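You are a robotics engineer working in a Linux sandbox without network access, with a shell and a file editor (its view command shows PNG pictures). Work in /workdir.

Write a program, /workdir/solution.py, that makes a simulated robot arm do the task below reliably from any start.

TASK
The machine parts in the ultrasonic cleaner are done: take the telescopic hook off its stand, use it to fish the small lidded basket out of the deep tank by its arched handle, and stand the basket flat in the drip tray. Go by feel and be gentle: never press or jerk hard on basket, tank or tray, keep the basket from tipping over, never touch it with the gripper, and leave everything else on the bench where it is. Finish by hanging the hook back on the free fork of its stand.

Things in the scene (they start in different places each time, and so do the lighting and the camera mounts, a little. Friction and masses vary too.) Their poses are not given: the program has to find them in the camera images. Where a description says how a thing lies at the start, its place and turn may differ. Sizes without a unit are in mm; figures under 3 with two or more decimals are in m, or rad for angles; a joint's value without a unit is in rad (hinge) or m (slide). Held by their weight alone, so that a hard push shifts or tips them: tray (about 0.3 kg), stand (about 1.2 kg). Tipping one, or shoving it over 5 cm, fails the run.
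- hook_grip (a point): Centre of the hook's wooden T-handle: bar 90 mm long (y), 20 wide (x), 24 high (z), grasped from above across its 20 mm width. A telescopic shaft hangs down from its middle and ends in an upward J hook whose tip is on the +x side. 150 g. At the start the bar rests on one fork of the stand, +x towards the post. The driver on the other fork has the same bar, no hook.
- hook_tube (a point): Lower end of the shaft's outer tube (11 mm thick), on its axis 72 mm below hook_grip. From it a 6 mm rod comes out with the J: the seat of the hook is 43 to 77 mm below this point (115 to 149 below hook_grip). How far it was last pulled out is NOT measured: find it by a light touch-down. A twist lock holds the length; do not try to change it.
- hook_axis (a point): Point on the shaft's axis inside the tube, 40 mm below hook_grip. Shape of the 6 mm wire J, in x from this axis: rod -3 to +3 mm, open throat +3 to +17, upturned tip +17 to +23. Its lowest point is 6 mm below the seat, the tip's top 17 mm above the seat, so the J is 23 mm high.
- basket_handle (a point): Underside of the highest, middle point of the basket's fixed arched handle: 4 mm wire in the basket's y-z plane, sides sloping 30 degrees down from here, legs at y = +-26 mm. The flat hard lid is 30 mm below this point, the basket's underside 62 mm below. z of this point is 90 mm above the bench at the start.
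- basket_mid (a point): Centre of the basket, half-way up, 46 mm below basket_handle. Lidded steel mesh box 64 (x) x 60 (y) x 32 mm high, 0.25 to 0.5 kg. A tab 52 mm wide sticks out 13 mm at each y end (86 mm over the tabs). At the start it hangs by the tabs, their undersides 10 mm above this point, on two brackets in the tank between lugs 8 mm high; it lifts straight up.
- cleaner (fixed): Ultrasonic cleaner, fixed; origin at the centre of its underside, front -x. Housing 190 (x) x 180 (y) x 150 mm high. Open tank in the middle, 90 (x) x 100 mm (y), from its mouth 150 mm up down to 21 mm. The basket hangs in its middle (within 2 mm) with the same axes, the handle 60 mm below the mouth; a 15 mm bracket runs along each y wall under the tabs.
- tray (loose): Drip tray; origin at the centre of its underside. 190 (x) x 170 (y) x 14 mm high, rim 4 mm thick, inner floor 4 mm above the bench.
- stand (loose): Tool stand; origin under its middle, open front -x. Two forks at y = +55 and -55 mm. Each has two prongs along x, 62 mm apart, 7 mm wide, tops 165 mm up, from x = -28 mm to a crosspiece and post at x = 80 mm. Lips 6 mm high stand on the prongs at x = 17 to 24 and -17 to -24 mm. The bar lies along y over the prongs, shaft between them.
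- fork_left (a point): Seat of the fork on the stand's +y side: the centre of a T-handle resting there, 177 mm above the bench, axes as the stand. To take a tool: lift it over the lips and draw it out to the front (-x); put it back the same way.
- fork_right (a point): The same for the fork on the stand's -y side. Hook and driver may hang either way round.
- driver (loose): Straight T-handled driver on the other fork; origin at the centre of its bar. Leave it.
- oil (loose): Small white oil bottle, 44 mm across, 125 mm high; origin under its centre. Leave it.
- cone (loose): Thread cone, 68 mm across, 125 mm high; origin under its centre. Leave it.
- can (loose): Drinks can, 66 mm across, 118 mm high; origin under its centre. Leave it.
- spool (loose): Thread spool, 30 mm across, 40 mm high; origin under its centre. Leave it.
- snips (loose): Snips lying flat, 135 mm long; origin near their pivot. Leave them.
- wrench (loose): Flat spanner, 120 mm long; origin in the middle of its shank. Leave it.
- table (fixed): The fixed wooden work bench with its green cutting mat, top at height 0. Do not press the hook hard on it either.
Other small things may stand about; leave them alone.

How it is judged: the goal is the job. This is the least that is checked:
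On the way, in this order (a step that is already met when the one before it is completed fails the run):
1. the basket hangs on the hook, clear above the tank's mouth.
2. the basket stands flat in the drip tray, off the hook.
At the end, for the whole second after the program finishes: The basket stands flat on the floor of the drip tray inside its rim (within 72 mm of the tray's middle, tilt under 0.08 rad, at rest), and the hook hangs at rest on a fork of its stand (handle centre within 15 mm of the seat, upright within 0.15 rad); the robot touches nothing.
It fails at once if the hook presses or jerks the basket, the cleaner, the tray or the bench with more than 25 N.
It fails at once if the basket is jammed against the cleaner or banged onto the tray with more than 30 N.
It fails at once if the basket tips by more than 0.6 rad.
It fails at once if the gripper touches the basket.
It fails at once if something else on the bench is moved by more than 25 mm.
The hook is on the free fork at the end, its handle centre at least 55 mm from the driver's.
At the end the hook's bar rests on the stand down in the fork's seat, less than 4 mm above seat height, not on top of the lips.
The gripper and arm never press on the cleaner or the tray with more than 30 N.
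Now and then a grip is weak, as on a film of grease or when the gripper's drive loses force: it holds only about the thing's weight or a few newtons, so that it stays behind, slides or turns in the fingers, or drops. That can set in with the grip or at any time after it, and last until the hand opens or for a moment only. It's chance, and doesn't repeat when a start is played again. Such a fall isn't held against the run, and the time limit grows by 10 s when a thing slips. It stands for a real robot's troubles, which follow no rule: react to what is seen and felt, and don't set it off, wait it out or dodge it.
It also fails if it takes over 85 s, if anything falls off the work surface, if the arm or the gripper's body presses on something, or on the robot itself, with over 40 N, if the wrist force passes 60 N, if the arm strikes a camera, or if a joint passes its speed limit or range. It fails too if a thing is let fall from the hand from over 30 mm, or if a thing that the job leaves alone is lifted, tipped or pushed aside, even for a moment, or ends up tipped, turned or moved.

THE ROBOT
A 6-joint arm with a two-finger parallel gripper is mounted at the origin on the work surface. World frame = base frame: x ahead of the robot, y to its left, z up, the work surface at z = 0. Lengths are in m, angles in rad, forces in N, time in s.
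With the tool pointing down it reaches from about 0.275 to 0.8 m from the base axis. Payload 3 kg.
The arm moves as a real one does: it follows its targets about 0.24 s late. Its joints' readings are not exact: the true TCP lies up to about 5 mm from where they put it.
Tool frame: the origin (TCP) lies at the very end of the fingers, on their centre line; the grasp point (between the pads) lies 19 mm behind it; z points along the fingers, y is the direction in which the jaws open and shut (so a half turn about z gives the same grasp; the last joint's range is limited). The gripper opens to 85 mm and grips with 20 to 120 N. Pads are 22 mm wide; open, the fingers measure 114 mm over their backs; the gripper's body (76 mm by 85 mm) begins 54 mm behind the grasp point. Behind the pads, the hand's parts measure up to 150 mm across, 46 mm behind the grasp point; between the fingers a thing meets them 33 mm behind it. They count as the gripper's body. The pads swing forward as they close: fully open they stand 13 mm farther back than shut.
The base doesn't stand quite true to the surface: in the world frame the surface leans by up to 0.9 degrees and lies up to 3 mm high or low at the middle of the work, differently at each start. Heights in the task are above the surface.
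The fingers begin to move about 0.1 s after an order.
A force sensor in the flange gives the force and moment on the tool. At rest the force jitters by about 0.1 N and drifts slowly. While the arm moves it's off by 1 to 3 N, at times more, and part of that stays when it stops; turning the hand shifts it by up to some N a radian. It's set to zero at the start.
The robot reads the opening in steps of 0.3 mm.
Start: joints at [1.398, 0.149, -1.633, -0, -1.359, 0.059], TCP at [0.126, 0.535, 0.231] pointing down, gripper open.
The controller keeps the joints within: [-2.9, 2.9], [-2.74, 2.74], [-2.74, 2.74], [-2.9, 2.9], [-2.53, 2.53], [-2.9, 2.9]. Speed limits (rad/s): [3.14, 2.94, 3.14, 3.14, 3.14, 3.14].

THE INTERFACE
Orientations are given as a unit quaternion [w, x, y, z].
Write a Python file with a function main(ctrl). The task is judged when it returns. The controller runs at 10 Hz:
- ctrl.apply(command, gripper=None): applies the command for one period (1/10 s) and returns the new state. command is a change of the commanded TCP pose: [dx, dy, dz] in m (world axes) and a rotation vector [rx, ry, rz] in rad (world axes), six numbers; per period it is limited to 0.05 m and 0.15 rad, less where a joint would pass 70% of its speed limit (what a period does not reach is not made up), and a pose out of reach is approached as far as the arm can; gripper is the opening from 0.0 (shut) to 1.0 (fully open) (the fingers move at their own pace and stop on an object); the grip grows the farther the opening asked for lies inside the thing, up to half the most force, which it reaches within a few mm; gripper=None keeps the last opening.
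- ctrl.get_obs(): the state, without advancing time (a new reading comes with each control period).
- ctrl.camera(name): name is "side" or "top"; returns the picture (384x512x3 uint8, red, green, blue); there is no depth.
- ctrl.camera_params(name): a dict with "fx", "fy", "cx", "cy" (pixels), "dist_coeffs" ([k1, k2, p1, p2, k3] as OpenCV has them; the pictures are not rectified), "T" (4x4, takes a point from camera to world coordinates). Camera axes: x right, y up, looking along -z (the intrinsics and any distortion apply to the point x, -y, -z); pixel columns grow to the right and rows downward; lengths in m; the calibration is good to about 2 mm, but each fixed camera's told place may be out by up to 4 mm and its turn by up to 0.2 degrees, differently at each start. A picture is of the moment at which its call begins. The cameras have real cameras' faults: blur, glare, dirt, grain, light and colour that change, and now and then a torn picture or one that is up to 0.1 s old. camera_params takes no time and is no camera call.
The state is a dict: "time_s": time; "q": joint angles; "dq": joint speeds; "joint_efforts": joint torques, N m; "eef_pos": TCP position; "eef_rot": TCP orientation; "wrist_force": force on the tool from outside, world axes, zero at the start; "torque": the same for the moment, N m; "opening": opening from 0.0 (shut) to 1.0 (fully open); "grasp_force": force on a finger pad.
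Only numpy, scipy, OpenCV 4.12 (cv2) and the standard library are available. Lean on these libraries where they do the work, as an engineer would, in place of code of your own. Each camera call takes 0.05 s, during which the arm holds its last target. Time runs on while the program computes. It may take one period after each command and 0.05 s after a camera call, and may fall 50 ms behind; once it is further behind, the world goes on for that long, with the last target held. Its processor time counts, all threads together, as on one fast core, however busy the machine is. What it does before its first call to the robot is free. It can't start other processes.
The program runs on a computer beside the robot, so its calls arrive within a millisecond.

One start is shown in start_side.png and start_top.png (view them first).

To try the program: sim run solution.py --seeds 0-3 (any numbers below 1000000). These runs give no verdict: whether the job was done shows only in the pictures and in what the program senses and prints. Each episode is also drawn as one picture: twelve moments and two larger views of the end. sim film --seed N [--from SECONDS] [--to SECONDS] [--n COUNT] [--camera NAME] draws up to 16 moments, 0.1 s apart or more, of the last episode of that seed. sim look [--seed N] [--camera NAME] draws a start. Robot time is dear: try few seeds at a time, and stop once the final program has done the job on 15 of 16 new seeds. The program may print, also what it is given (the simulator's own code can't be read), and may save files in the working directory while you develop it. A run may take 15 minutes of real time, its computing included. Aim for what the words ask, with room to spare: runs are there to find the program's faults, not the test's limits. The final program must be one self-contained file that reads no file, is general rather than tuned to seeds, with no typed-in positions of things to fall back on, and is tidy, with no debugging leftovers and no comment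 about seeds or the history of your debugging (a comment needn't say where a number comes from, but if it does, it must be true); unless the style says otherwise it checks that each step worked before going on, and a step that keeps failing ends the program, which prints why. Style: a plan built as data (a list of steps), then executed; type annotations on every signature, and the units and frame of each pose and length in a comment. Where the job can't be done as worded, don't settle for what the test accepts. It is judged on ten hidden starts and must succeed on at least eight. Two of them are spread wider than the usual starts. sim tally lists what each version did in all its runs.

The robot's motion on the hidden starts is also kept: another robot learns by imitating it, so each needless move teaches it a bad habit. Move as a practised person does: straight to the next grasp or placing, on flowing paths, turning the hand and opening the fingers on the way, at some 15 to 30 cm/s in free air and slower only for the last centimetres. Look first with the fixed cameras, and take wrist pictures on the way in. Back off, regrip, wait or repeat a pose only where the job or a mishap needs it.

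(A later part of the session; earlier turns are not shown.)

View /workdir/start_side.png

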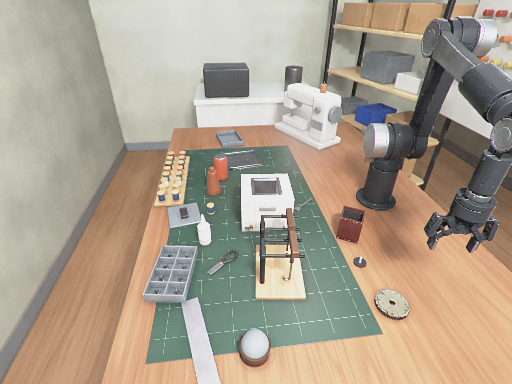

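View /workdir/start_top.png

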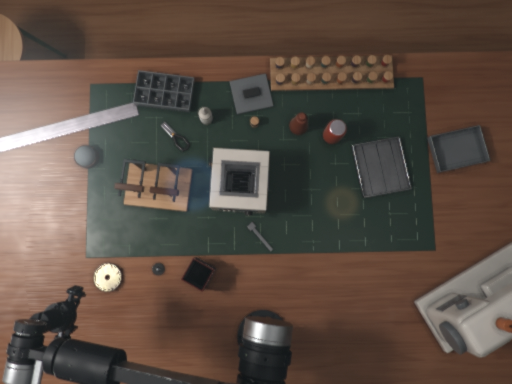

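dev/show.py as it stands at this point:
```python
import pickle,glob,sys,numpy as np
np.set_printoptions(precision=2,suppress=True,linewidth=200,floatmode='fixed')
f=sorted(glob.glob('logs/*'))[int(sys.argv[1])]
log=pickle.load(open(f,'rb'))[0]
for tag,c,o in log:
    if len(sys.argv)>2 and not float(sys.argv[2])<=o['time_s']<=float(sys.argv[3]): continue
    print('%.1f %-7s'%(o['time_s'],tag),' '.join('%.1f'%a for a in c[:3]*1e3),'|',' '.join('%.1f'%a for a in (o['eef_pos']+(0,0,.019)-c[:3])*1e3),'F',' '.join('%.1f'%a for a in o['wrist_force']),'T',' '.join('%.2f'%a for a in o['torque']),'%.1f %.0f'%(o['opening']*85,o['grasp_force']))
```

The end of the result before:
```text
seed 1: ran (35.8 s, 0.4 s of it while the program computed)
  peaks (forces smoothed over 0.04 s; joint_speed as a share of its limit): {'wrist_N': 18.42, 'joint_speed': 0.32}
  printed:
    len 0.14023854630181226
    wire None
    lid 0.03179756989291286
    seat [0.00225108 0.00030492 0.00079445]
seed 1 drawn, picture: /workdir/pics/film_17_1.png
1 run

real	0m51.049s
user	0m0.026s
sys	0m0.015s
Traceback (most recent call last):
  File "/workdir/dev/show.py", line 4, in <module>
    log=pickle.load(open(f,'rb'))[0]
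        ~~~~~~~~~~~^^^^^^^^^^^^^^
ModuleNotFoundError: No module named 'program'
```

```bash
cd /workdir; cat > dev/program.py <<'E'
class Pose: pass
E
python3 dev/show.py -1 0 29
```

View /workdir/pics/film_17_1.png

```text
0.8 reach   130.8 532.1 249.9 | -4.5 3.0 -0.1 F 0.1 0.1 0.0 T -0.00 -0.00 0.00 85.0 0
0.9 reach   137.8 527.5 250.1 | -11.4 7.5 -0.3 F -0.6 0.5 0.2 T 0.02 0.05 0.01 72.8 0
1.0 reach   151.6 518.4 250.4 | -21.8 15.7 0.1 F -0.7 0.6 0.9 T 0.04 0.03 0.02 60.2 0
1.1 reach   171.1 505.6 250.9 | -33.2 23.7 0.5 F -1.0 0.7 -0.3 T 0.00 0.03 -0.01 59.4 0
1.2 reach   193.8 490.8 251.4 | -43.2 30.2 0.3 F -0.5 1.0 -0.2 T 0.01 0.01 0.00 59.4 0
1.3 reach   216.5 475.8 252.0 | -48.7 34.0 0.2 F -0.6 1.0 1.5 T 0.02 0.02 0.01 59.4 0
1.4 reach   239.2 460.9 252.5 | -51.1 36.0 0.3 F 0.9 0.9 -0.5 T -0.00 0.02 0.00 59.4 0
1.5 reach   262.0 446.0 253.1 | -52.0 37.0 0.4 F 0.3 0.9 -0.5 T 0.01 0.00 -0.00 59.4 0
1.6 reach   284.7 431.0 253.6 | -52.3 37.7 0.5 F -0.1 2.4 -1.1 T -0.00 -0.01 -0.00 59.4 0
1.7 reach   307.4 416.1 254.2 | -52.3 38.2 0.6 F -0.2 0.6 -0.5 T -0.00 0.01 -0.00 59.4 0
1.8 reach   330.1 401.2 254.7 | -52.1 38.6 0.6 F -0.1 2.3 0.8 T -0.01 -0.01 -0.00 59.4 0
1.9 reach   352.9 386.3 255.2 | -52.2 38.3 0.2 F 1.7 1.8 0.8 T 0.01 -0.01 -0.01 59.4 0
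2.0 reach   375.6 371.3 255.8 | -53.1 37.0 -0.3 F 1.1 1.9 -0.8 T -0.00 0.01 -0.04 59.4 0
2.1 reach   398.3 356.4 256.3 | -53.3 36.8 0.7 F 1.0 2.1 -0.2 T -0.01 -0.01 -0.02 59.4 0
2.2 reach   418.0 343.5 256.5 | -50.4 35.1 1.7 F 2.3 2.6 -1.1 T -0.01 -0.00 -0.03 59.4 0
2.3 reach   431.9 334.4 252.4 | -42.4 29.9 6.3 F 2.4 2.6 0.3 T -0.00 -0.01 -0.02 59.4 0
2.4 reach   440.6 328.6 243.4 | -32.3 22.8 14.3 F 2.1 1.8 1.2 T -0.01 -0.04 -0.03 59.4 0
2.5 reach   445.4 325.5 228.8 | -23.7 14.5 24.9 F 1.8 2.7 0.3 T -0.01 -0.02 -0.02 59.4 0
2.6 reach   446.2 325.0 214.6 | -13.6 8.2 31.6 F 1.2 2.8 -0.0 T -0.01 -0.03 -0.03 59.4 0
2.7 reach   446.2 325.0 202.7 | -4.7 5.9 34.9 F 1.8 2.3 1.5 T 0.01 -0.03 -0.03 59.4 0
2.8 reach   446.2 325.0 190.9 | -1.2 3.8 32.9 F 1.7 2.6 1.0 T 0.01 -0.00 -0.04 59.4 0
2.9 reach   446.2 325.0 180.9 | -0.7 1.9 28.1 F 0.9 3.0 -0.2 T 0.01 -0.02 -0.03 59.4 0
3.0 reach   446.2 325.0 177.5 | -0.4 1.1 18.8 F 1.0 2.2 -0.3 T 0.01 -0.01 -0.03 59.4 0
3.1 reach   446.2 325.0 177.5 | -0.3 0.7 9.5 F 1.1 2.6 -0.4 T 0.00 -0.01 -0.02 59.4 0
3.2 reach   446.2 325.0 177.5 | -0.2 0.4 4.5 F 2.1 2.6 -0.1 T 0.02 -0.00 -0.03 59.4 0
3.3 reach   446.2 325.0 177.5 | 0.0 0.4 2.5 F 1.3 2.2 0.1 T 0.02 -0.01 -0.03 59.4 0
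3.4 reach   446.2 325.0 177.5 | 0.2 0.4 1.7 F 1.3 2.6 0.7 T 0.02 -0.01 -0.03 59.4 0
3.5 close   446.2 325.0 177.5 | 0.2 0.4 1.2 F 1.5 3.0 0.1 T 0.01 -0.00 -0.03 59.4 0
3.6 close   446.2 325.0 177.5 | 0.1 0.3 0.9 F 1.9 3.0 -0.2 T 0.01 0.01 -0.04 46.4 0
3.7 close   446.2 325.0 177.5 | 0.1 0.3 0.7 F 1.8 2.8 -0.2 T 0.02 0.01 -0.02 31.5 0
3.8 close   446.2 325.0 177.5 | 0.2 0.4 0.7 F 2.3 3.6 5.6 T 0.06 -0.08 -0.04 19.0 59
3.9 close   446.2 325.0 177.5 | 0.2 0.3 0.7 F 2.1 4.0 7.1 T 0.10 -0.10 -0.05 19.0 59
4.0 close   446.2 325.0 177.5 | 0.2 0.3 0.8 F 2.3 4.1 7.0 T 0.10 -0.09 -0.05 19.0 59
4.1 close   446.2 325.0 177.5 | 0.2 0.3 0.7 F 2.1 3.9 6.8 T 0.11 -0.10 -0.04 19.0 59
4.2 close   446.2 325.0 177.5 | 0.2 0.3 0.8 F 2.3 3.9 7.0 T 0.11 -0.10 -0.04 19.0 59
4.3 close   446.2 325.0 177.5 | 0.2 0.3 0.7 F 2.0 4.0 7.0 T 0.09 -0.09 -0.04 19.0 59
4.4 close   446.2 325.0 177.5 | 0.2 0.3 0.7 F 2.2 3.9 7.0 T 0.10 -0.11 -0.04 19.0 59
4.5 close   446.2 325.0 177.5 | 0.2 0.4 0.7 F 2.3 4.1 7.3 T 0.10 -0.10 -0.04 19.0 59
4.6 close   446.2 325.0 177.5 | 0.2 0.3 0.7 F 2.4 4.0 6.8 T 0.10 -0.10 -0.04 19.0 59
4.8 out     446.2 325.0 180.8 | 0.2 0.4 -2.6 F 2.4 4.2 7.0 T 0.10 -0.09 -0.03 19.0 59
4.9 out     446.2 325.0 186.7 | 0.2 0.4 -8.5 F 2.1 3.9 7.2 T 0.10 -0.10 -0.04 19.0 59
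5.0 out     444.7 324.2 193.6 | 1.8 1.1 -15.4 F 3.1 4.5 6.5 T 0.21 -0.26 -0.02 19.0 59
5.1 out     438.0 320.9 197.3 | 6.4 2.7 -18.7 F 2.1 3.5 -2.4 T 0.03 -0.02 -0.03 19.0 58
5.2 out     425.7 314.8 200.1 | 16.5 7.0 -15.5 F 1.7 2.9 -2.5 T 0.02 0.01 -0.03 19.0 59
5.3 out     412.2 308.2 203.6 | 27.5 11.6 -9.3 F 2.0 2.8 -0.7 T 0.09 -0.05 -0.04 19.0 59
5.4 out     400.7 302.5 211.5 | 29.7 11.2 -11.9 F 1.9 1.9 -1.6 T 0.02 -0.02 -0.04 19.0 59
5.5 out     394.2 299.3 223.7 | 24.6 8.5 -19.1 F 1.6 1.9 -2.1 T 0.00 0.01 -0.03 19.0 59
5.6 out     392.4 298.4 241.8 | 16.3 4.4 -29.3 F 0.6 3.4 -2.8 T -0.00 0.04 -0.02 19.0 59
5.7 out     392.4 298.4 265.8 | 9.1 1.2 -41.3 F 1.7 2.3 -1.2 T 0.04 -0.04 -0.02 19.0 59
5.8 out     392.4 298.4 290.4 | 2.3 -2.2 -52.8 F 1.4 2.1 -3.4 T -0.02 0.04 -0.04 19.0 59
5.9 out     392.5 298.1 315.2 | 0.4 -2.7 -57.6 F 0.6 3.2 -2.4 T 0.01 0.00 -0.04 19.0 59
6.0 out     393.4 293.6 336.6 | -0.6 2.0 -55.7 F 0.7 1.3 -1.4 T 0.01 -0.02 -0.03 19.0 59
6.1 out     395.2 284.4 351.4 | -2.9 10.8 -47.5 F 1.2 3.2 -2.0 T 0.01 -0.02 -0.03 19.0 59
6.2 out     398.0 270.5 361.1 | -6.3 22.5 -36.9 F 0.5 4.4 -0.8 T 0.07 0.04 -0.03 19.0 59
6.3 out     401.9 250.3 366.0 | -9.1 35.0 -25.9 F 1.5 3.5 -2.0 T 0.07 0.02 -0.02 19.0 59
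6.4 out     407.1 224.1 366.1 | -11.1 47.9 -14.0 F 1.2 4.5 -0.6 T 0.10 0.01 -0.04 19.0 59
6.5 out     412.5 197.1 365.6 | -10.9 56.7 -4.4 F 1.6 2.5 -1.9 T 0.05 0.01 -0.03 19.0 59
6.6 out     417.8 170.1 365.1 | -9.9 61.7 2.0 F 1.6 3.2 -1.6 T 0.04 -0.00 -0.02 19.0 59
6.7 out     423.1 143.2 364.6 | -10.2 63.4 3.4 F -0.3 0.7 -0.7 T 0.03 0.02 -0.02 19.0 59
6.8 out     428.5 116.2 364.1 | -10.2 64.1 4.0 F 1.2 3.3 -2.9 T 0.02 -0.00 -0.04 19.0 59
6.9 out     433.8 89.2 363.6 | -10.1 64.4 4.3 F 1.7 2.4 -2.3 T 0.02 -0.00 -0.04 19.0 59
7.0 out     439.2 62.2 363.1 | -10.0 64.6 4.5 F 1.3 2.1 -1.5 T 0.01 0.01 -0.03 19.0 59
7.1 out     444.5 35.2 362.6 | -10.0 64.7 4.6 F 0.6 2.8 -1.0 T 0.03 0.01 -0.02 19.0 59
7.2 out     449.8 8.2 362.0 | -10.3 64.6 4.9 F 0.6 2.5 -1.8 T 0.01 -0.00 -0.02 19.0 59
7.3 out     455.2 -18.8 361.5 | -12.0 64.4 5.3 F 1.2 1.1 -2.3 T 0.00 0.00 -0.03 19.0 59
7.4 out     460.4 -45.0 361.1 | -14.4 63.5 4.4 F 1.1 1.7 -1.7 T 0.02 0.02 -0.03 19.0 59
7.5 out     464.5 -65.8 360.1 | -14.2 57.9 4.7 F 1.4 1.4 -0.6 T -0.01 -0.01 -0.02 19.0 59
7.6 out     467.1 -79.0 355.2 | -12.1 46.5 9.0 F 1.2 1.8 -1.9 T -0.03 -0.01 -0.02 19.0 59
7.7 out     468.3 -85.2 346.8 | -9.2 32.0 15.5 F 1.3 0.7 -0.7 T -0.05 -0.01 -0.02 19.0 59
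7.8 out     468.5 -86.1 333.9 | -6.6 18.1 23.9 F 0.3 1.0 -0.6 T -0.04 0.03 -0.01 19.0 59
7.9 out     468.5 -86.1 323.7 | -1.4 8.7 28.6 F 1.3 1.3 -0.3 T -0.03 -0.03 -0.02 19.0 59
8.0 out     468.5 -86.1 320.3 | 0.7 4.0 21.7 F 1.2 1.8 -0.8 T -0.01 -0.02 -0.03 19.0 59
8.1 out     468.5 -86.1 320.3 | -0.0 2.1 10.9 F 0.9 1.5 -1.3 T 0.02 0.00 -0.02 19.0 59
8.2 out     468.5 -86.1 320.3 | -0.2 1.2 5.1 F 1.4 2.3 -1.9 T 0.02 0.00 -0.02 19.0 59
8.3 out     468.5 -86.1 320.3 | 0.1 0.8 2.9 F 0.8 1.5 -0.9 T 0.01 0.00 -0.02 19.0 59
8.4 out     468.5 -86.1 320.3 | 0.2 0.6 1.9 F 1.3 1.5 -1.0 T 0.01 -0.00 -0.01 19.0 59
8.5 out     468.5 -86.1 320.3 | 0.2 0.4 1.3 F 1.3 1.6 -1.0 T 0.01 -0.00 -0.02 19.0 59
8.7 down    468.5 -86.1 316.7 | 0.2 0.3 4.2 F 0.8 1.6 -0.9 T 0.02 0.00 -0.00 19.0 59
8.8 down    468.4 -86.1 307.6 | 0.3 0.3 12.3 F 1.0 1.8 -0.8 T 0.02 -0.01 -0.02 19.0 59
8.9 down    468.4 -86.1 297.6 | 0.5 0.2 18.1 F 0.8 1.2 -0.9 T 0.04 -0.00 -0.01 19.0 59
9.0 down    468.3 -86.1 287.7 | 0.4 0.2 20.8 F 1.2 1.3 -1.3 T 0.01 -0.00 -0.03 19.0 59
9.1 down    468.2 -86.1 277.7 | 0.3 0.2 21.8 F 1.0 0.9 -1.2 T 0.02 0.01 -0.02 19.0 59
9.2 down    468.2 -86.1 267.8 | 0.2 0.2 22.3 F 1.8 2.0 -0.4 T 0.03 0.00 -0.01 19.0 59
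9.3 down    468.1 -86.1 257.9 | 0.3 0.2 22.6 F 1.7 2.4 -1.1 T 0.02 0.01 -0.02 19.0 59
9.4 down    468.0 -86.1 247.9 | 0.3 0.2 22.8 F 0.8 2.0 -2.0 T 0.01 -0.00 -0.02 19.0 59
9.5 down    468.0 -86.1 238.0 | 0.4 0.2 22.9 F 1.3 1.5 -1.2 T 0.02 -0.00 -0.02 19.0 59
9.6 down    467.9 -86.1 228.8 | 0.4 0.2 22.1 F 1.2 2.2 -0.8 T 0.03 -0.00 -0.02 19.0 59
9.7 down    467.9 -86.1 225.3 | 0.3 0.2 16.1 F 1.6 1.8 -0.8 T 0.02 -0.00 -0.02 19.0 59
9.8 touch   467.9 -86.1 224.1 | 0.1 0.2 9.4 F 0.6 1.0 -0.7 T 0.02 0.01 -0.01 19.0 59
9.9 touch   467.9 -86.1 222.9 | -0.0 0.2 5.9 F 0.7 1.7 -1.8 T 0.02 -0.00 0.00 19.0 59
10.0 touch   467.9 -86.1 221.7 | 0.1 0.2 4.5 F 1.4 1.6 -1.8 T 0.01 -0.01 -0.02 19.0 59
10.1 touch   467.9 -86.1 220.5 | 0.2 0.2 4.0 F 1.6 1.5 -1.3 T 0.02 0.01 -0.03 19.0 59
10.2 touch   467.9 -86.1 219.3 | 0.2 0.3 3.6 F 2.1 1.5 -0.8 T 0.01 -0.00 -0.02 19.0 59
10.3 touch   467.9 -86.1 218.1 | 0.2 0.2 3.5 F 1.9 1.3 -1.4 T 0.02 -0.00 -0.03 19.0 59
10.4 touch   467.9 -86.1 216.9 | 0.1 0.2 3.3 F 1.6 1.5 -1.1 T 0.02 0.01 -0.02 19.0 59
10.5 touch   467.9 -86.1 215.7 | 0.1 0.2 3.3 F 1.8 2.0 -0.8 T 0.03 -0.00 -0.03 19.0 59
10.6 touch   467.9 -86.1 214.5 | 0.1 0.2 3.3 F 2.1 1.8 -1.4 T 0.02 -0.00 -0.03 19.0 59
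10.7 touch   467.9 -86.1 213.3 | 0.1 0.3 3.3 F 1.4 1.6 -1.2 T 0.01 0.00 -0.02 19.0 59
10.8 touch   467.9 -86.1 212.1 | 0.1 0.2 3.2 F 1.4 1.5 -1.1 T 0.02 0.00 -0.03 19.0 59
10.9 touch   467.9 -86.1 210.9 | 0.1 0.3 3.2 F 2.0 1.7 -0.9 T 0.02 0.01 -0.04 19.0 59
11.0 touch   467.9 -86.1 209.7 | 0.1 0.2 3.2 F 1.7 1.4 -1.3 T 0.02 -0.00 -0.02 19.0 59
11.1 touch   467.9 -86.1 208.5 | 0.1 0.2 3.2 F 1.4 1.9 -1.3 T 0.01 -0.01 -0.01 19.0 59
11.2 touch   467.9 -86.1 207.3 | 0.1 0.2 3.2 F 1.4 1.5 -1.1 T 0.02 -0.00 -0.03 19.0 59
11.3 touch   467.9 -86.1 206.1 | 0.1 0.3 3.2 F 1.2 1.3 -1.6 T 0.00 0.01 -0.02 19.0 59
11.4 touch   467.9 -86.1 204.9 | 0.1 0.2 3.2 F 1.7 1.4 -1.1 T 0.02 -0.00 -0.02 19.0 59
11.5 touch   467.9 -86.1 203.7 | 0.1 0.2 3.2 F 1.6 1.2 -1.1 T 0.01 -0.01 -0.02 19.0 59
11.6 touch   467.9 -86.1 202.5 | 0.3 0.2 4.0 F -0.5 1.9 11.0 T 0.07 0.55 -0.02 19.0 60
11.7 back    468.2 -85.9 208.5 | 0.7 -0.1 -2.1 F -0.2 1.4 13.8 T 0.07 0.30 -0.02 19.0 61
11.8 back    468.2 -85.9 208.5 | 0.8 -0.1 -2.1 F 0.4 1.4 13.0 T 0.06 0.12 -0.02 19.0 61
11.9 back    468.2 -85.9 208.5 | 0.8 -0.1 -2.1 F 0.4 1.7 13.1 T 0.07 0.13 -0.02 19.0 61
12.0 back    468.2 -85.9 208.5 | 0.8 -0.1 -2.1 F 0.6 1.3 12.9 T 0.05 0.13 -0.01 19.0 61
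12.1 back    468.2 -85.9 208.5 | 0.8 -0.1 -2.1 F 0.4 1.6 13.0 T 0.05 0.14 -0.01 19.0 61
12.2 back    468.2 -85.9 208.5 | 0.9 -0.1 -2.1 F 0.5 1.7 12.8 T 0.04 0.14 -0.02 19.0 61
12.3 back    468.2 -85.9 208.5 | 0.8 -0.1 -2.1 F 0.4 1.8 13.2 T 0.06 0.14 -0.02 19.0 61
12.4 slide   469.7 -85.6 208.5 | -0.6 -0.4 -2.1 F 0.5 1.4 13.1 T 0.05 0.12 -0.02 19.0 61
12.5 slide   471.1 -85.3 208.5 | -2.1 -0.7 -2.1 F 0.6 1.7 13.0 T 0.05 0.12 -0.01 19.0 61
12.6 slide   472.6 -85.0 208.5 | -3.5 -1.0 -2.1 F -0.2 1.5 12.5 T 0.04 0.32 -0.02 19.0 60
12.7 slide   474.1 -84.7 208.5 | -4.3 -1.4 -2.0 F -0.6 2.0 13.2 T 0.08 0.36 -0.01 19.0 61
12.8 slide   475.5 -84.4 208.5 | -4.5 -1.9 -2.0 F -0.8 1.9 12.7 T 0.05 0.39 -0.02 19.0 61
12.9 slide   477.0 -84.1 208.5 | -4.6 -2.3 -2.1 F 0.0 2.3 12.5 T 0.05 0.39 -0.03 19.0 61
13.0 slide   478.5 -83.8 208.5 | -4.7 -2.7 -2.1 F -0.4 1.1 12.8 T 0.05 0.40 -0.02 19.0 61
13.1 slide   480.0 -83.5 208.5 | -4.8 -3.2 -2.1 F -0.8 2.0 12.4 T 0.05 0.40 -0.01 19.0 61
13.2 slide   481.4 -83.2 208.5 | -4.9 -3.7 -2.1 F -1.3 1.6 12.7 T 0.05 0.42 -0.03 19.0 61
13.3 slide   482.9 -82.9 208.5 | -5.0 -4.1 -2.1 F -0.6 2.5 12.5 T 0.06 0.39 -0.01 19.0 61
13.4 slide   484.4 -82.6 208.5 | -5.1 -4.5 -2.2 F -0.5 1.5 12.4 T 0.05 0.39 -0.03 19.0 61
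13.5 slide   485.8 -82.3 208.5 | -5.2 -5.0 -2.2 F -0.7 2.3 12.5 T 0.08 0.38 -0.03 19.0 61
13.6 slide   487.3 -82.0 208.5 | -5.2 -5.5 -2.2 F -0.6 1.3 11.8 T -0.02 0.43 -0.02 19.0 61
13.7 slide   488.8 -81.7 208.5 | -5.2 -5.4 -2.2 F -0.5 1.2 10.8 T -0.21 0.35 -0.03 19.0 60
13.8 slide   490.2 -81.4 208.5 | -5.1 -5.3 -2.2 F -0.0 1.1 10.7 T -0.18 0.36 -0.04 19.0 60
13.9 slide   491.7 -81.1 208.5 | -5.1 -5.3 -2.3 F -0.7 1.7 10.6 T -0.15 0.37 -0.02 19.0 60
14.0 slide   493.2 -80.8 208.5 | -5.1 -5.3 -2.3 F -0.4 1.3 11.0 T -0.14 0.36 -0.04 19.0 60
14.1 slide   494.7 -80.5 208.5 | -5.0 -5.3 -2.2 F -0.9 1.6 11.0 T -0.12 0.37 -0.01 19.0 60
14.2 slide   496.1 -80.2 208.5 | -5.0 -5.3 -2.3 F -0.1 1.5 11.1 T -0.14 0.36 -0.03 19.0 60
14.3 slide   497.6 -79.8 208.5 | -5.0 -5.3 -2.3 F -0.8 1.2 10.5 T -0.14 0.35 -0.02 19.0 60
14.4 slide   499.1 -79.5 208.5 | -5.0 -5.4 -2.3 F -1.1 1.3 10.6 T -0.12 0.35 -0.00 19.0 60
14.5 slide   500.5 -79.2 208.5 | -4.9 -5.3 -2.4 F -1.1 1.8 9.7 T -0.14 0.35 -0.02 19.0 60
14.6 slide   502.0 -78.9 208.5 | -4.9 -5.4 -2.3 F -0.2 1.8 9.9 T -0.13 0.35 -0.03 19.0 60
14.7 slide   503.5 -78.6 208.5 | -5.0 -5.4 -2.4 F 0.4 1.4 9.8 T -0.14 0.22 -0.02 19.0 60
14.8 slide   504.9 -78.3 208.5 | -5.4 -5.4 -2.4 F -2.1 0.7 11.4 T -0.30 0.77 -0.02 19.0 60
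14.9 slide   506.4 -78.0 208.5 | -5.5 -5.5 -2.3 F -1.8 1.4 10.8 T -0.22 0.64 -0.03 19.0 60
15.0 slide   507.9 -77.7 208.5 | -5.4 -5.5 -2.4 F -1.4 0.4 11.0 T -0.20 0.64 -0.02 19.0 60
15.1 slide   509.3 -77.4 208.5 | -5.4 -5.5 -2.5 F -1.9 -0.1 11.1 T -0.18 0.64 -0.02 19.0 60
15.2 back    504.4 -78.4 208.5 | 0.4 -4.2 -2.4 F -3.3 -0.0 12.7 T -0.35 1.17 -0.04 19.0 61
15.3 back    504.4 -78.4 208.5 | 0.4 -4.2 -2.5 F -3.8 0.2 13.1 T -0.35 1.17 -0.04 19.0 61
15.4 back    504.4 -78.4 208.5 | 0.5 -4.2 -2.4 F -3.4 0.3 13.2 T -0.34 1.18 -0.04 19.0 61
15.5 back    504.4 -78.4 208.5 | 0.5 -4.2 -2.4 F -3.5 0.1 13.1 T -0.35 1.16 -0.05 19.0 61
15.6 back    504.4 -78.4 208.5 | 0.5 -4.2 -2.5 F -3.5 0.1 13.2 T -0.35 1.16 -0.04 19.0 61
15.7 back    504.4 -78.4 208.5 | 0.5 -4.2 -2.5 F -3.5 -0.1 13.1 T -0.35 1.17 -0.05 19.0 61
15.8 lift    504.4 -78.4 210.3 | 0.5 -4.2 -4.2 F -3.4 0.2 13.1 T -0.35 1.19 -0.03 19.0 61
15.9 lift    504.4 -78.4 213.3 | 0.4 -4.2 -7.2 F -3.1 0.2 12.9 T -0.35 1.09 -0.05 19.0 61
16.0 lift    504.4 -78.4 216.2 | -0.0 -4.1 -10.1 F 0.0 -0.3 10.8 T -0.39 0.06 -0.03 19.0 60
16.1 lift    504.4 -78.4 219.2 | -0.9 -4.0 -12.8 F 1.3 0.8 -0.1 T -0.00 -0.13 -0.01 19.0 59
16.2 lift    504.4 -78.4 222.1 | -3.3 -3.7 -14.2 F 0.2 1.2 -2.1 T -0.02 0.04 -0.02 19.0 58
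16.3 lift    504.4 -78.4 225.1 | -2.6 -2.5 -11.9 F 1.2 2.3 -1.9 T 0.01 -0.00 -0.03 19.0 59
16.4 lift    504.4 -78.4 228.1 | -1.0 -1.3 -9.0 F 1.1 1.4 -1.7 T 0.00 0.00 -0.01 19.0 59
16.5 lift    504.4 -78.4 231.0 | -0.8 -0.5 -7.7 F -0.3 1.3 -2.2 T -0.06 0.42 -0.02 19.0 59
16.6 lift    504.4 -78.4 234.0 | -0.7 -0.1 -7.2 F -0.9 1.5 -2.1 T -0.09 0.60 -0.02 19.0 59
16.7 lift    504.4 -78.4 236.9 | -0.3 0.1 -7.0 F -0.4 1.1 -3.9 T -0.09 0.37 -0.01 19.0 59
16.8 lift    504.4 -78.4 239.9 | -0.2 0.3 -6.8 F 0.7 1.4 -5.6 T 0.05 0.14 -0.03 19.0 59
16.9 lift    504.4 -78.4 242.8 | 0.0 0.3 -6.7 F 1.1 1.5 -5.9 T -0.00 0.19 -0.03 19.0 59
17.0 lift    504.4 -78.4 245.8 | 0.0 0.3 -6.5 F 0.5 1.5 -5.2 T -0.01 0.17 -0.02 19.0 59
17.1 lift    504.4 -78.4 248.8 | 0.1 0.3 -6.3 F 0.9 1.9 -5.7 T 0.01 0.12 -0.02 19.0 59
17.2 lift    504.4 -78.4 251.7 | 0.2 0.3 -6.3 F 1.3 2.3 -6.0 T 0.04 0.00 -0.01 19.0 59
17.3 lift    504.4 -78.4 253.5 | 0.3 0.3 -5.1 F 1.2 1.3 -5.6 T 0.04 0.04 -0.02 19.0 59
17.4 lift    504.4 -78.4 253.5 | 0.1 0.3 -2.4 F 1.2 1.2 -5.7 T 0.01 0.10 -0.01 19.0 59
17.5 lift    504.4 -78.4 253.5 | 0.2 0.3 -0.8 F 1.5 1.5 -5.7 T 0.01 0.07 -0.01 19.0 59
17.6 lift    504.4 -78.4 253.5 | 0.2 0.3 -0.1 F 1.5 1.7 -5.3 T 0.02 0.01 -0.02 19.0 59
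17.7 lift    504.4 -78.4 253.5 | 0.1 0.3 0.2 F 1.4 2.0 -5.8 T 0.02 -0.00 -0.02 19.0 59
17.8 up      504.4 -78.4 256.8 | 0.0 0.3 -2.9 F 0.9 2.0 -5.7 T 0.02 0.07 -0.02 19.0 59
17.9 up      504.4 -78.4 265.4 | -0.1 0.3 -10.6 F 1.4 2.0 -6.0 T 0.02 0.08 -0.02 19.0 59
18.0 up      504.4 -78.4 275.0 | -0.1 0.3 -16.4 F 1.1 1.6 -5.8 T 0.01 0.04 -0.02 19.0 59
18.1 up      504.4 -78.4 284.6 | 0.1 0.3 -19.0 F 2.3 1.4 -5.7 T 0.03 0.01 -0.02 19.0 59
18.2 up      504.4 -78.4 294.2 | 0.3 0.3 -20.0 F 1.9 1.2 -5.1 T 0.02 0.05 -0.02 19.0 59
18.3 up      504.4 -78.4 303.7 | 0.3 0.3 -20.5 F 1.7 1.8 -5.6 T 0.02 0.08 -0.03 19.0 59
18.4 up      504.4 -78.4 313.3 | 0.3 0.3 -20.8 F 1.9 1.3 -5.8 T 0.03 0.07 -0.01 19.0 59
18.5 up      504.4 -78.4 322.9 | 0.3 0.3 -21.0 F 0.7 1.9 -5.0 T 0.04 0.02 -0.03 19.0 59
18.6 up      504.4 -78.4 332.4 | 0.3 0.3 -21.0 F 1.0 1.7 -5.5 T 0.03 0.03 -0.02 19.0 59
18.7 up      504.4 -78.4 342.0 | 0.3 0.3 -21.1 F 1.4 1.5 -5.3 T 0.01 0.05 -0.04 19.0 59
18.8 up      504.4 -78.4 351.6 | 0.3 0.3 -21.1 F 1.8 1.7 -5.5 T 0.01 0.05 -0.04 19.0 59
18.9 up      504.4 -78.4 360.2 | 0.3 0.3 -20.2 F 1.3 0.8 -4.9 T 0.02 0.05 -0.03 19.0 59
19.0 up      504.4 -78.4 363.5 | 0.4 0.3 -14.2 F 1.1 1.8 -5.7 T 0.03 0.02 -0.02 19.0 59
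19.1 up      504.4 -78.4 363.5 | 0.4 0.3 -6.8 F 1.4 1.9 -5.3 T 0.03 0.03 -0.03 19.0 59
19.2 up      504.4 -78.4 363.5 | 0.3 0.3 -2.7 F 1.1 1.4 -4.8 T 0.01 0.05 -0.03 19.0 59
19.3 up      504.4 -78.4 363.5 | 0.1 0.3 -1.1 F 1.6 1.4 -5.8 T 0.01 0.05 -0.04 19.0 59
19.5 carry   505.4 -82.8 363.5 | -0.9 4.7 0.1 F 1.5 1.3 -5.5 T 0.01 0.04 -0.02 19.0 59
19.6 carry   507.2 -91.3 363.5 | -2.3 13.1 0.9 F 1.2 1.3 -5.5 T 0.02 0.06 -0.01 19.0 59
19.7 carry   510.6 -107.2 363.5 | -4.8 26.7 3.2 F -0.1 1.8 -4.9 T 0.14 0.11 -0.01 19.0 59
19.8 carry   515.0 -127.6 363.5 | -7.2 38.1 4.8 F 2.0 2.2 -4.8 T 0.21 0.08 -0.02 19.0 59
19.9 carry   519.5 -148.4 363.5 | -8.3 44.1 3.7 F 1.1 3.0 -5.1 T 0.17 0.05 -0.01 19.0 59
20.0 carry   524.0 -169.1 363.5 | -8.9 46.4 2.3 F 1.1 2.1 -5.6 T 0.01 0.06 -0.01 19.0 59
20.1 carry   528.5 -189.9 363.5 | -9.1 47.6 1.9 F 0.8 2.7 -6.1 T -0.03 0.06 -0.02 19.0 59
20.2 carry   532.9 -210.7 363.5 | -9.2 48.1 2.1 F 0.7 3.2 -4.4 T 0.06 0.06 -0.00 19.0 59
20.3 carry   537.4 -231.4 363.5 | -9.2 48.4 2.2 F 0.9 2.0 -6.2 T 0.08 0.04 -0.02 19.0 59
20.4 carry   541.9 -252.2 363.5 | -9.2 48.5 2.3 F 0.6 1.5 -5.8 T 0.03 0.03 -0.02 19.0 59
20.5 carry   546.4 -272.9 363.5 | -9.2 48.5 2.3 F 1.5 2.1 -5.4 T -0.01 0.06 -0.04 19.0 59
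20.6 carry   550.8 -293.7 363.5 | -9.3 48.4 2.4 F 0.0 1.1 -5.5 T 0.05 0.08 -0.01 19.0 59
20.7 carry   555.3 -314.5 363.5 | -9.3 48.4 2.5 F 2.1 2.4 -4.4 T 0.08 0.05 -0.02 19.0 59
20.8 carry   559.7 -335.0 361.4 | -9.2 48.2 4.7 F 1.4 1.0 -5.3 T 0.03 0.04 -0.03 19.0 59
20.9 carry   563.4 -352.1 354.2 | -8.4 44.4 11.2 F 0.7 0.0 -5.4 T -0.04 0.03 -0.03 19.0 59
21.0 carry   565.9 -363.8 342.6 | -6.7 36.4 20.0 F 1.2 2.2 -4.7 T -0.02 0.05 -0.02 19.0 59
21.1 carry   567.5 -371.2 325.7 | -5.8 27.3 30.1 F 1.8 1.1 -4.8 T -0.08 -0.01 -0.02 19.0 59
21.2 carry   568.1 -373.6 306.5 | -4.7 17.4 37.7 F 0.9 1.9 -5.6 T -0.06 0.02 -0.02 19.0 59
21.3 carry   568.1 -373.7 291.6 | -0.4 7.4 39.9 F 1.9 1.2 -3.8 T -0.03 0.07 -0.01 19.0 59
21.4 carry   568.1 -373.7 277.1 | 1.0 2.7 38.7 F 0.9 0.2 -4.5 T -0.06 0.05 -0.03 19.0 59
21.5 carry   568.1 -373.7 262.6 | 0.7 1.3 35.9 F 1.2 1.4 -5.5 T -0.04 -0.05 -0.02 19.0 59
21.6 carry   568.1 -373.7 248.2 | 0.5 0.8 34.6 F 0.3 0.9 -5.0 T 0.07 0.03 -0.02 19.0 59
21.7 carry   568.1 -373.7 233.9 | 0.5 0.6 34.0 F 0.7 1.7 -4.4 T 0.08 0.15 -0.01 19.0 59
21.8 carry   568.1 -373.7 224.2 | 0.5 0.4 29.1 F 1.1 1.9 -4.4 T 0.01 0.11 -0.02 19.0 59
21.9 carry   568.1 -373.7 220.8 | 0.4 0.2 19.1 F 0.2 0.6 -5.0 T -0.02 -0.02 -0.01 19.0 59
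22.1 set     568.1 -373.7 219.6 | 0.0 0.4 5.7 F 1.3 2.2 -4.9 T 0.07 0.08 -0.02 19.0 59
22.2 set     568.1 -373.7 217.7 | 0.2 0.3 5.2 F 0.9 1.3 -4.7 T 0.04 0.13 -0.01 19.0 59
22.3 set     568.1 -373.7 215.8 | 0.3 0.1 5.3 F 1.5 1.4 -4.4 T -0.01 0.05 -0.02 19.0 59
22.4 set     568.1 -373.7 213.9 | 0.4 0.1 5.2 F 1.3 1.9 -4.6 T 0.03 -0.03 -0.00 19.0 59
22.5 set     568.1 -373.7 212.0 | 0.2 0.2 5.1 F 1.0 1.6 -4.4 T 0.07 0.01 -0.02 19.0 59
22.6 set     568.1 -373.7 210.1 | 0.1 0.2 4.9 F 0.7 2.4 -4.4 T 0.04 0.11 -0.02 19.0 59
22.7 set     568.1 -373.7 208.2 | 0.1 0.2 4.8 F 1.0 1.4 -4.8 T -0.01 0.10 -0.02 19.0 59
22.8 set     568.1 -373.7 206.4 | 0.2 0.2 4.8 F 1.4 1.9 -4.7 T 0.03 -0.00 -0.03 19.0 59
22.9 set     568.1 -373.7 204.5 | 0.2 0.2 4.8 F 2.1 2.0 -4.3 T 0.07 -0.03 -0.03 19.0 59
23.0 set     568.1 -373.7 202.6 | 0.1 0.2 4.8 F 0.8 1.9 -4.3 T 0.05 0.05 -0.01 19.0 59
23.1 set     568.1 -373.7 200.7 | 0.1 0.3 4.9 F 0.8 2.2 -4.5 T 0.03 0.08 -0.02 19.0 59
23.2 set     568.1 -373.7 198.8 | 0.4 0.0 5.3 F 1.8 2.1 -1.0 T 0.02 -0.01 -0.01 19.0 59
23.3 set     568.1 -373.7 196.9 | 0.4 0.1 5.4 F 1.5 1.9 -0.6 T 0.03 -0.01 -0.03 19.0 59
23.4 set     568.1 -373.7 195.0 | 0.2 0.1 5.1 F 1.3 1.2 -1.3 T 0.02 0.01 -0.02 19.0 59
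23.5 set     568.1 -373.7 193.8 | 0.1 0.2 4.2 F 1.1 1.8 -1.2 T 0.02 -0.00 -0.02 19.0 59
23.6 touch   568.1 -373.7 192.6 | 0.1 0.2 3.7 F 1.4 1.8 -1.1 T 0.01 0.00 -0.02 19.0 59
23.7 touch   568.1 -373.7 191.4 | 0.1 0.2 3.4 F 1.8 1.9 -1.5 T 0.03 0.00 -0.02 19.0 59
23.8 touch   568.1 -373.7 190.2 | 0.1 0.2 3.3 F 1.6 1.3 -1.3 T -0.00 -0.01 -0.02 19.0 59
23.9 touch   568.1 -373.7 189.0 | 0.1 0.2 3.3 F 1.6 1.4 -1.2 T 0.01 -0.00 -0.03 19.0 59
24.0 touch   568.1 -373.7 187.8 | 0.1 0.2 3.3 F 1.5 2.3 -1.3 T 0.02 -0.00 -0.03 19.0 59
24.1 touch   568.1 -373.7 186.6 | 0.1 0.3 3.2 F 0.7 1.0 -1.4 T 0.01 0.01 -0.01 19.0 59
24.2 touch   568.1 -373.7 185.4 | 0.1 0.2 3.2 F 1.1 1.7 -0.8 T 0.02 -0.02 -0.02 19.0 59
24.3 touch   568.1 -373.7 184.2 | 0.1 0.2 3.2 F 1.3 1.5 -0.7 T 0.02 0.01 -0.02 19.0 59
24.4 touch   568.1 -373.7 183.0 | 0.1 0.2 3.3 F 1.2 1.9 -1.5 T 0.02 0.00 -0.02 19.0 59
24.5 touch   568.1 -373.7 181.8 | 0.1 0.2 3.2 F 1.6 1.9 -1.5 T 0.01 0.00 -0.02 19.0 59
24.6 touch   568.1 -373.7 180.6 | 0.0 0.2 3.2 F 1.4 1.7 -1.4 T 0.01 0.01 -0.03 19.0 59
24.7 touch   568.1 -373.7 179.4 | 0.1 0.2 3.2 F 1.4 2.3 -1.1 T 0.03 0.01 -0.01 19.0 59
24.8 touch   568.1 -373.7 178.2 | 0.1 0.1 3.4 F 0.6 2.4 5.8 T 0.15 0.13 -0.02 19.0 60
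24.9 back    568.2 -373.5 183.6 | 0.2 -0.4 -2.0 F 0.5 2.4 7.7 T 0.24 0.19 -0.02 19.0 60
25.0 back    568.2 -373.5 183.6 | 0.2 -0.5 -2.1 F 1.1 2.1 7.5 T 0.19 0.05 -0.03 19.0 60
25.1 back    568.2 -373.5 183.6 | 0.2 -0.4 -2.0 F 1.0 2.2 7.3 T 0.20 0.05 -0.02 19.0 60
25.2 back    568.2 -373.5 183.6 | 0.2 -0.4 -2.1 F 1.1 2.2 7.4 T 0.20 0.06 -0.02 19.0 60
25.3 back    568.2 -373.5 183.6 | 0.2 -0.5 -2.0 F 1.0 2.3 7.4 T 0.20 0.04 -0.02 19.0 60
25.5 unhook  566.1 -374.0 183.6 | 2.3 -0.0 -2.0 F 1.0 2.1 7.3 T 0.18 0.05 -0.01 19.0 60
25.6 unhook  563.3 -374.5 183.6 | 5.1 0.5 -2.0 F 1.0 2.3 7.5 T 0.18 0.06 -0.01 19.0 60
25.7 unhook  560.5 -375.1 183.6 | 7.2 0.7 -2.3 F 3.9 3.9 20.4 T 0.60 -0.73 -0.01 19.0 62
25.8 unhook  557.7 -375.7 183.6 | 8.1 0.8 -2.3 F 4.2 2.6 17.8 T 0.16 -1.06 -0.01 19.0 62
25.9 unhook  554.9 -376.3 183.6 | 7.9 1.0 -2.2 F 3.8 2.5 17.4 T 0.01 -1.00 -0.01 19.0 62
26.0 unhook  552.1 -376.8 183.6 | 8.1 0.9 -2.2 F 4.4 2.0 18.1 T 0.12 -1.00 -0.01 19.0 62
26.1 unhook  549.3 -377.4 183.6 | 8.2 0.9 -2.2 F 4.5 1.9 17.4 T 0.09 -0.99 -0.00 19.0 62
26.2 unhook  546.5 -378.0 183.6 | 8.2 0.9 -2.1 F 4.2 2.9 17.5 T 0.09 -0.99 -0.01 19.0 62
26.3 unhook  543.7 -378.6 183.6 | 8.2 0.9 -2.1 F 4.5 1.7 17.9 T 0.09 -0.99 -0.01 19.0 62
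26.4 unhook  540.9 -379.2 183.6 | 8.2 0.8 -2.1 F 4.1 2.0 17.5 T 0.10 -1.00 -0.02 19.0 62
26.5 unhook  538.8 -379.6 183.6 | 7.5 0.7 -2.0 F 4.1 2.2 17.2 T 0.09 -1.00 -0.03 19.0 62
26.6 unhook  538.8 -379.6 183.6 | 4.9 0.1 -2.0 F 4.0 2.4 17.8 T 0.10 -0.98 -0.01 19.0 62
26.7 unhook  538.8 -379.6 183.6 | 3.1 -0.2 -2.0 F 3.7 2.1 17.9 T 0.08 -0.93 -0.01 19.0 62
26.8 unhook  538.8 -379.6 183.6 | 2.2 -0.4 -2.0 F 3.5 1.5 18.3 T 0.08 -0.89 -0.01 19.0 62
26.9 home    538.8 -379.6 187.1 | 1.9 -0.5 -5.4 F 3.9 2.1 17.3 T 0.07 -0.89 -0.02 19.0 62
27.0 home    538.8 -379.6 197.3 | 1.7 -0.6 -15.5 F 3.4 1.6 9.0 T 0.03 -0.61 -0.02 19.0 61
27.1 home    538.8 -379.6 214.2 | 0.8 -0.3 -31.6 F 2.1 0.6 -2.1 T -0.02 -0.06 -0.03 19.0 59
27.2 home    538.8 -379.6 233.9 | -3.2 2.0 -45.1 F 1.2 1.9 -3.3 T 0.04 0.04 -0.02 19.0 59
27.3 home    538.8 -379.6 253.6 | -2.2 1.3 -47.1 F 1.1 1.4 -2.1 T -0.00 0.01 -0.02 19.0 59
27.4 home    538.8 -379.6 273.4 | -0.3 0.1 -45.4 F 1.6 2.0 -1.3 T -0.01 -0.02 -0.03 19.0 59
27.5 home    538.8 -379.6 293.1 | 0.0 -0.1 -45.9 F 0.9 1.6 -1.7 T -0.00 0.01 -0.01 19.0 59
27.6 home    538.6 -378.6 314.2 | 0.2 -1.1 -47.9 F 2.1 1.7 -1.9 T 0.00 -0.01 -0.03 19.0 59
27.7 home    537.3 -372.8 333.9 | 1.4 -6.8 -47.9 F 2.1 1.5 -1.5 T -0.00 -0.02 -0.02 19.0 59
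27.8 home    535.1 -362.3 347.6 | 2.4 -16.6 -41.6 F 0.9 0.7 -1.6 T -0.00 -0.03 -0.02 19.0 59
27.9 home    531.7 -346.8 356.5 | 2.9 -29.4 -32.4 F 1.4 0.4 -1.8 T -0.08 0.01 -0.02 19.0 59
28.0 home    526.9 -324.5 360.5 | 5.8 -42.4 -21.0 F 1.1 -0.3 -2.1 T -0.03 0.05 -0.02 19.0 59
28.1 home    521.1 -297.6 360.9 | 11.3 -54.0 -6.9 F 2.3 1.6 -0.2 T -0.03 -0.03 -0.02 19.0 59
28.2 home    515.3 -270.7 361.2 | 13.5 -60.2 -0.7 F 1.7 1.5 -1.6 T -0.03 -0.03 -0.02 19.0 59
28.3 home    509.5 -243.7 361.5 | 13.3 -62.4 1.7 F 1.9 1.0 -2.2 T -0.01 -0.00 -0.02 19.0 59
28.4 home    503.6 -216.7 361.8 | 12.5 -63.0 3.0 F 1.3 1.2 -1.6 T 0.01 0.02 -0.03 19.0 59
28.5 home    497.8 -189.7 362.1 | 12.9 -63.5 3.7 F 3.0 1.5 -0.9 T 0.01 -0.00 -0.03 19.0 59
28.6 home    492.0 -162.8 362.4 | 13.2 -63.7 4.0 F 1.9 0.1 -1.4 T 0.00 -0.00 -0.04 19.0 59
28.7 home    486.2 -135.8 362.7 | 13.3 -63.7 4.1 F 1.3 0.9 -2.3 T 0.01 -0.01 -0.04 19.0 59
28.8 home    480.3 -108.8 363.0 | 13.5 -63.8 4.1 F 1.8 2.6 -1.1 T 0.01 0.02 -0.01 19.0 59
28.9 home    474.5 -81.8 363.3 | 13.6 -63.9 4.2 F 1.8 1.4 -1.3 T 0.02 -0.00 -0.03 19.0 59
29.0 home    468.7 -54.9 363.6 | 13.9 -63.9 4.2 F 2.6 2.4 -0.7 T 0.01 -0.01 -0.02 19.0 59
```

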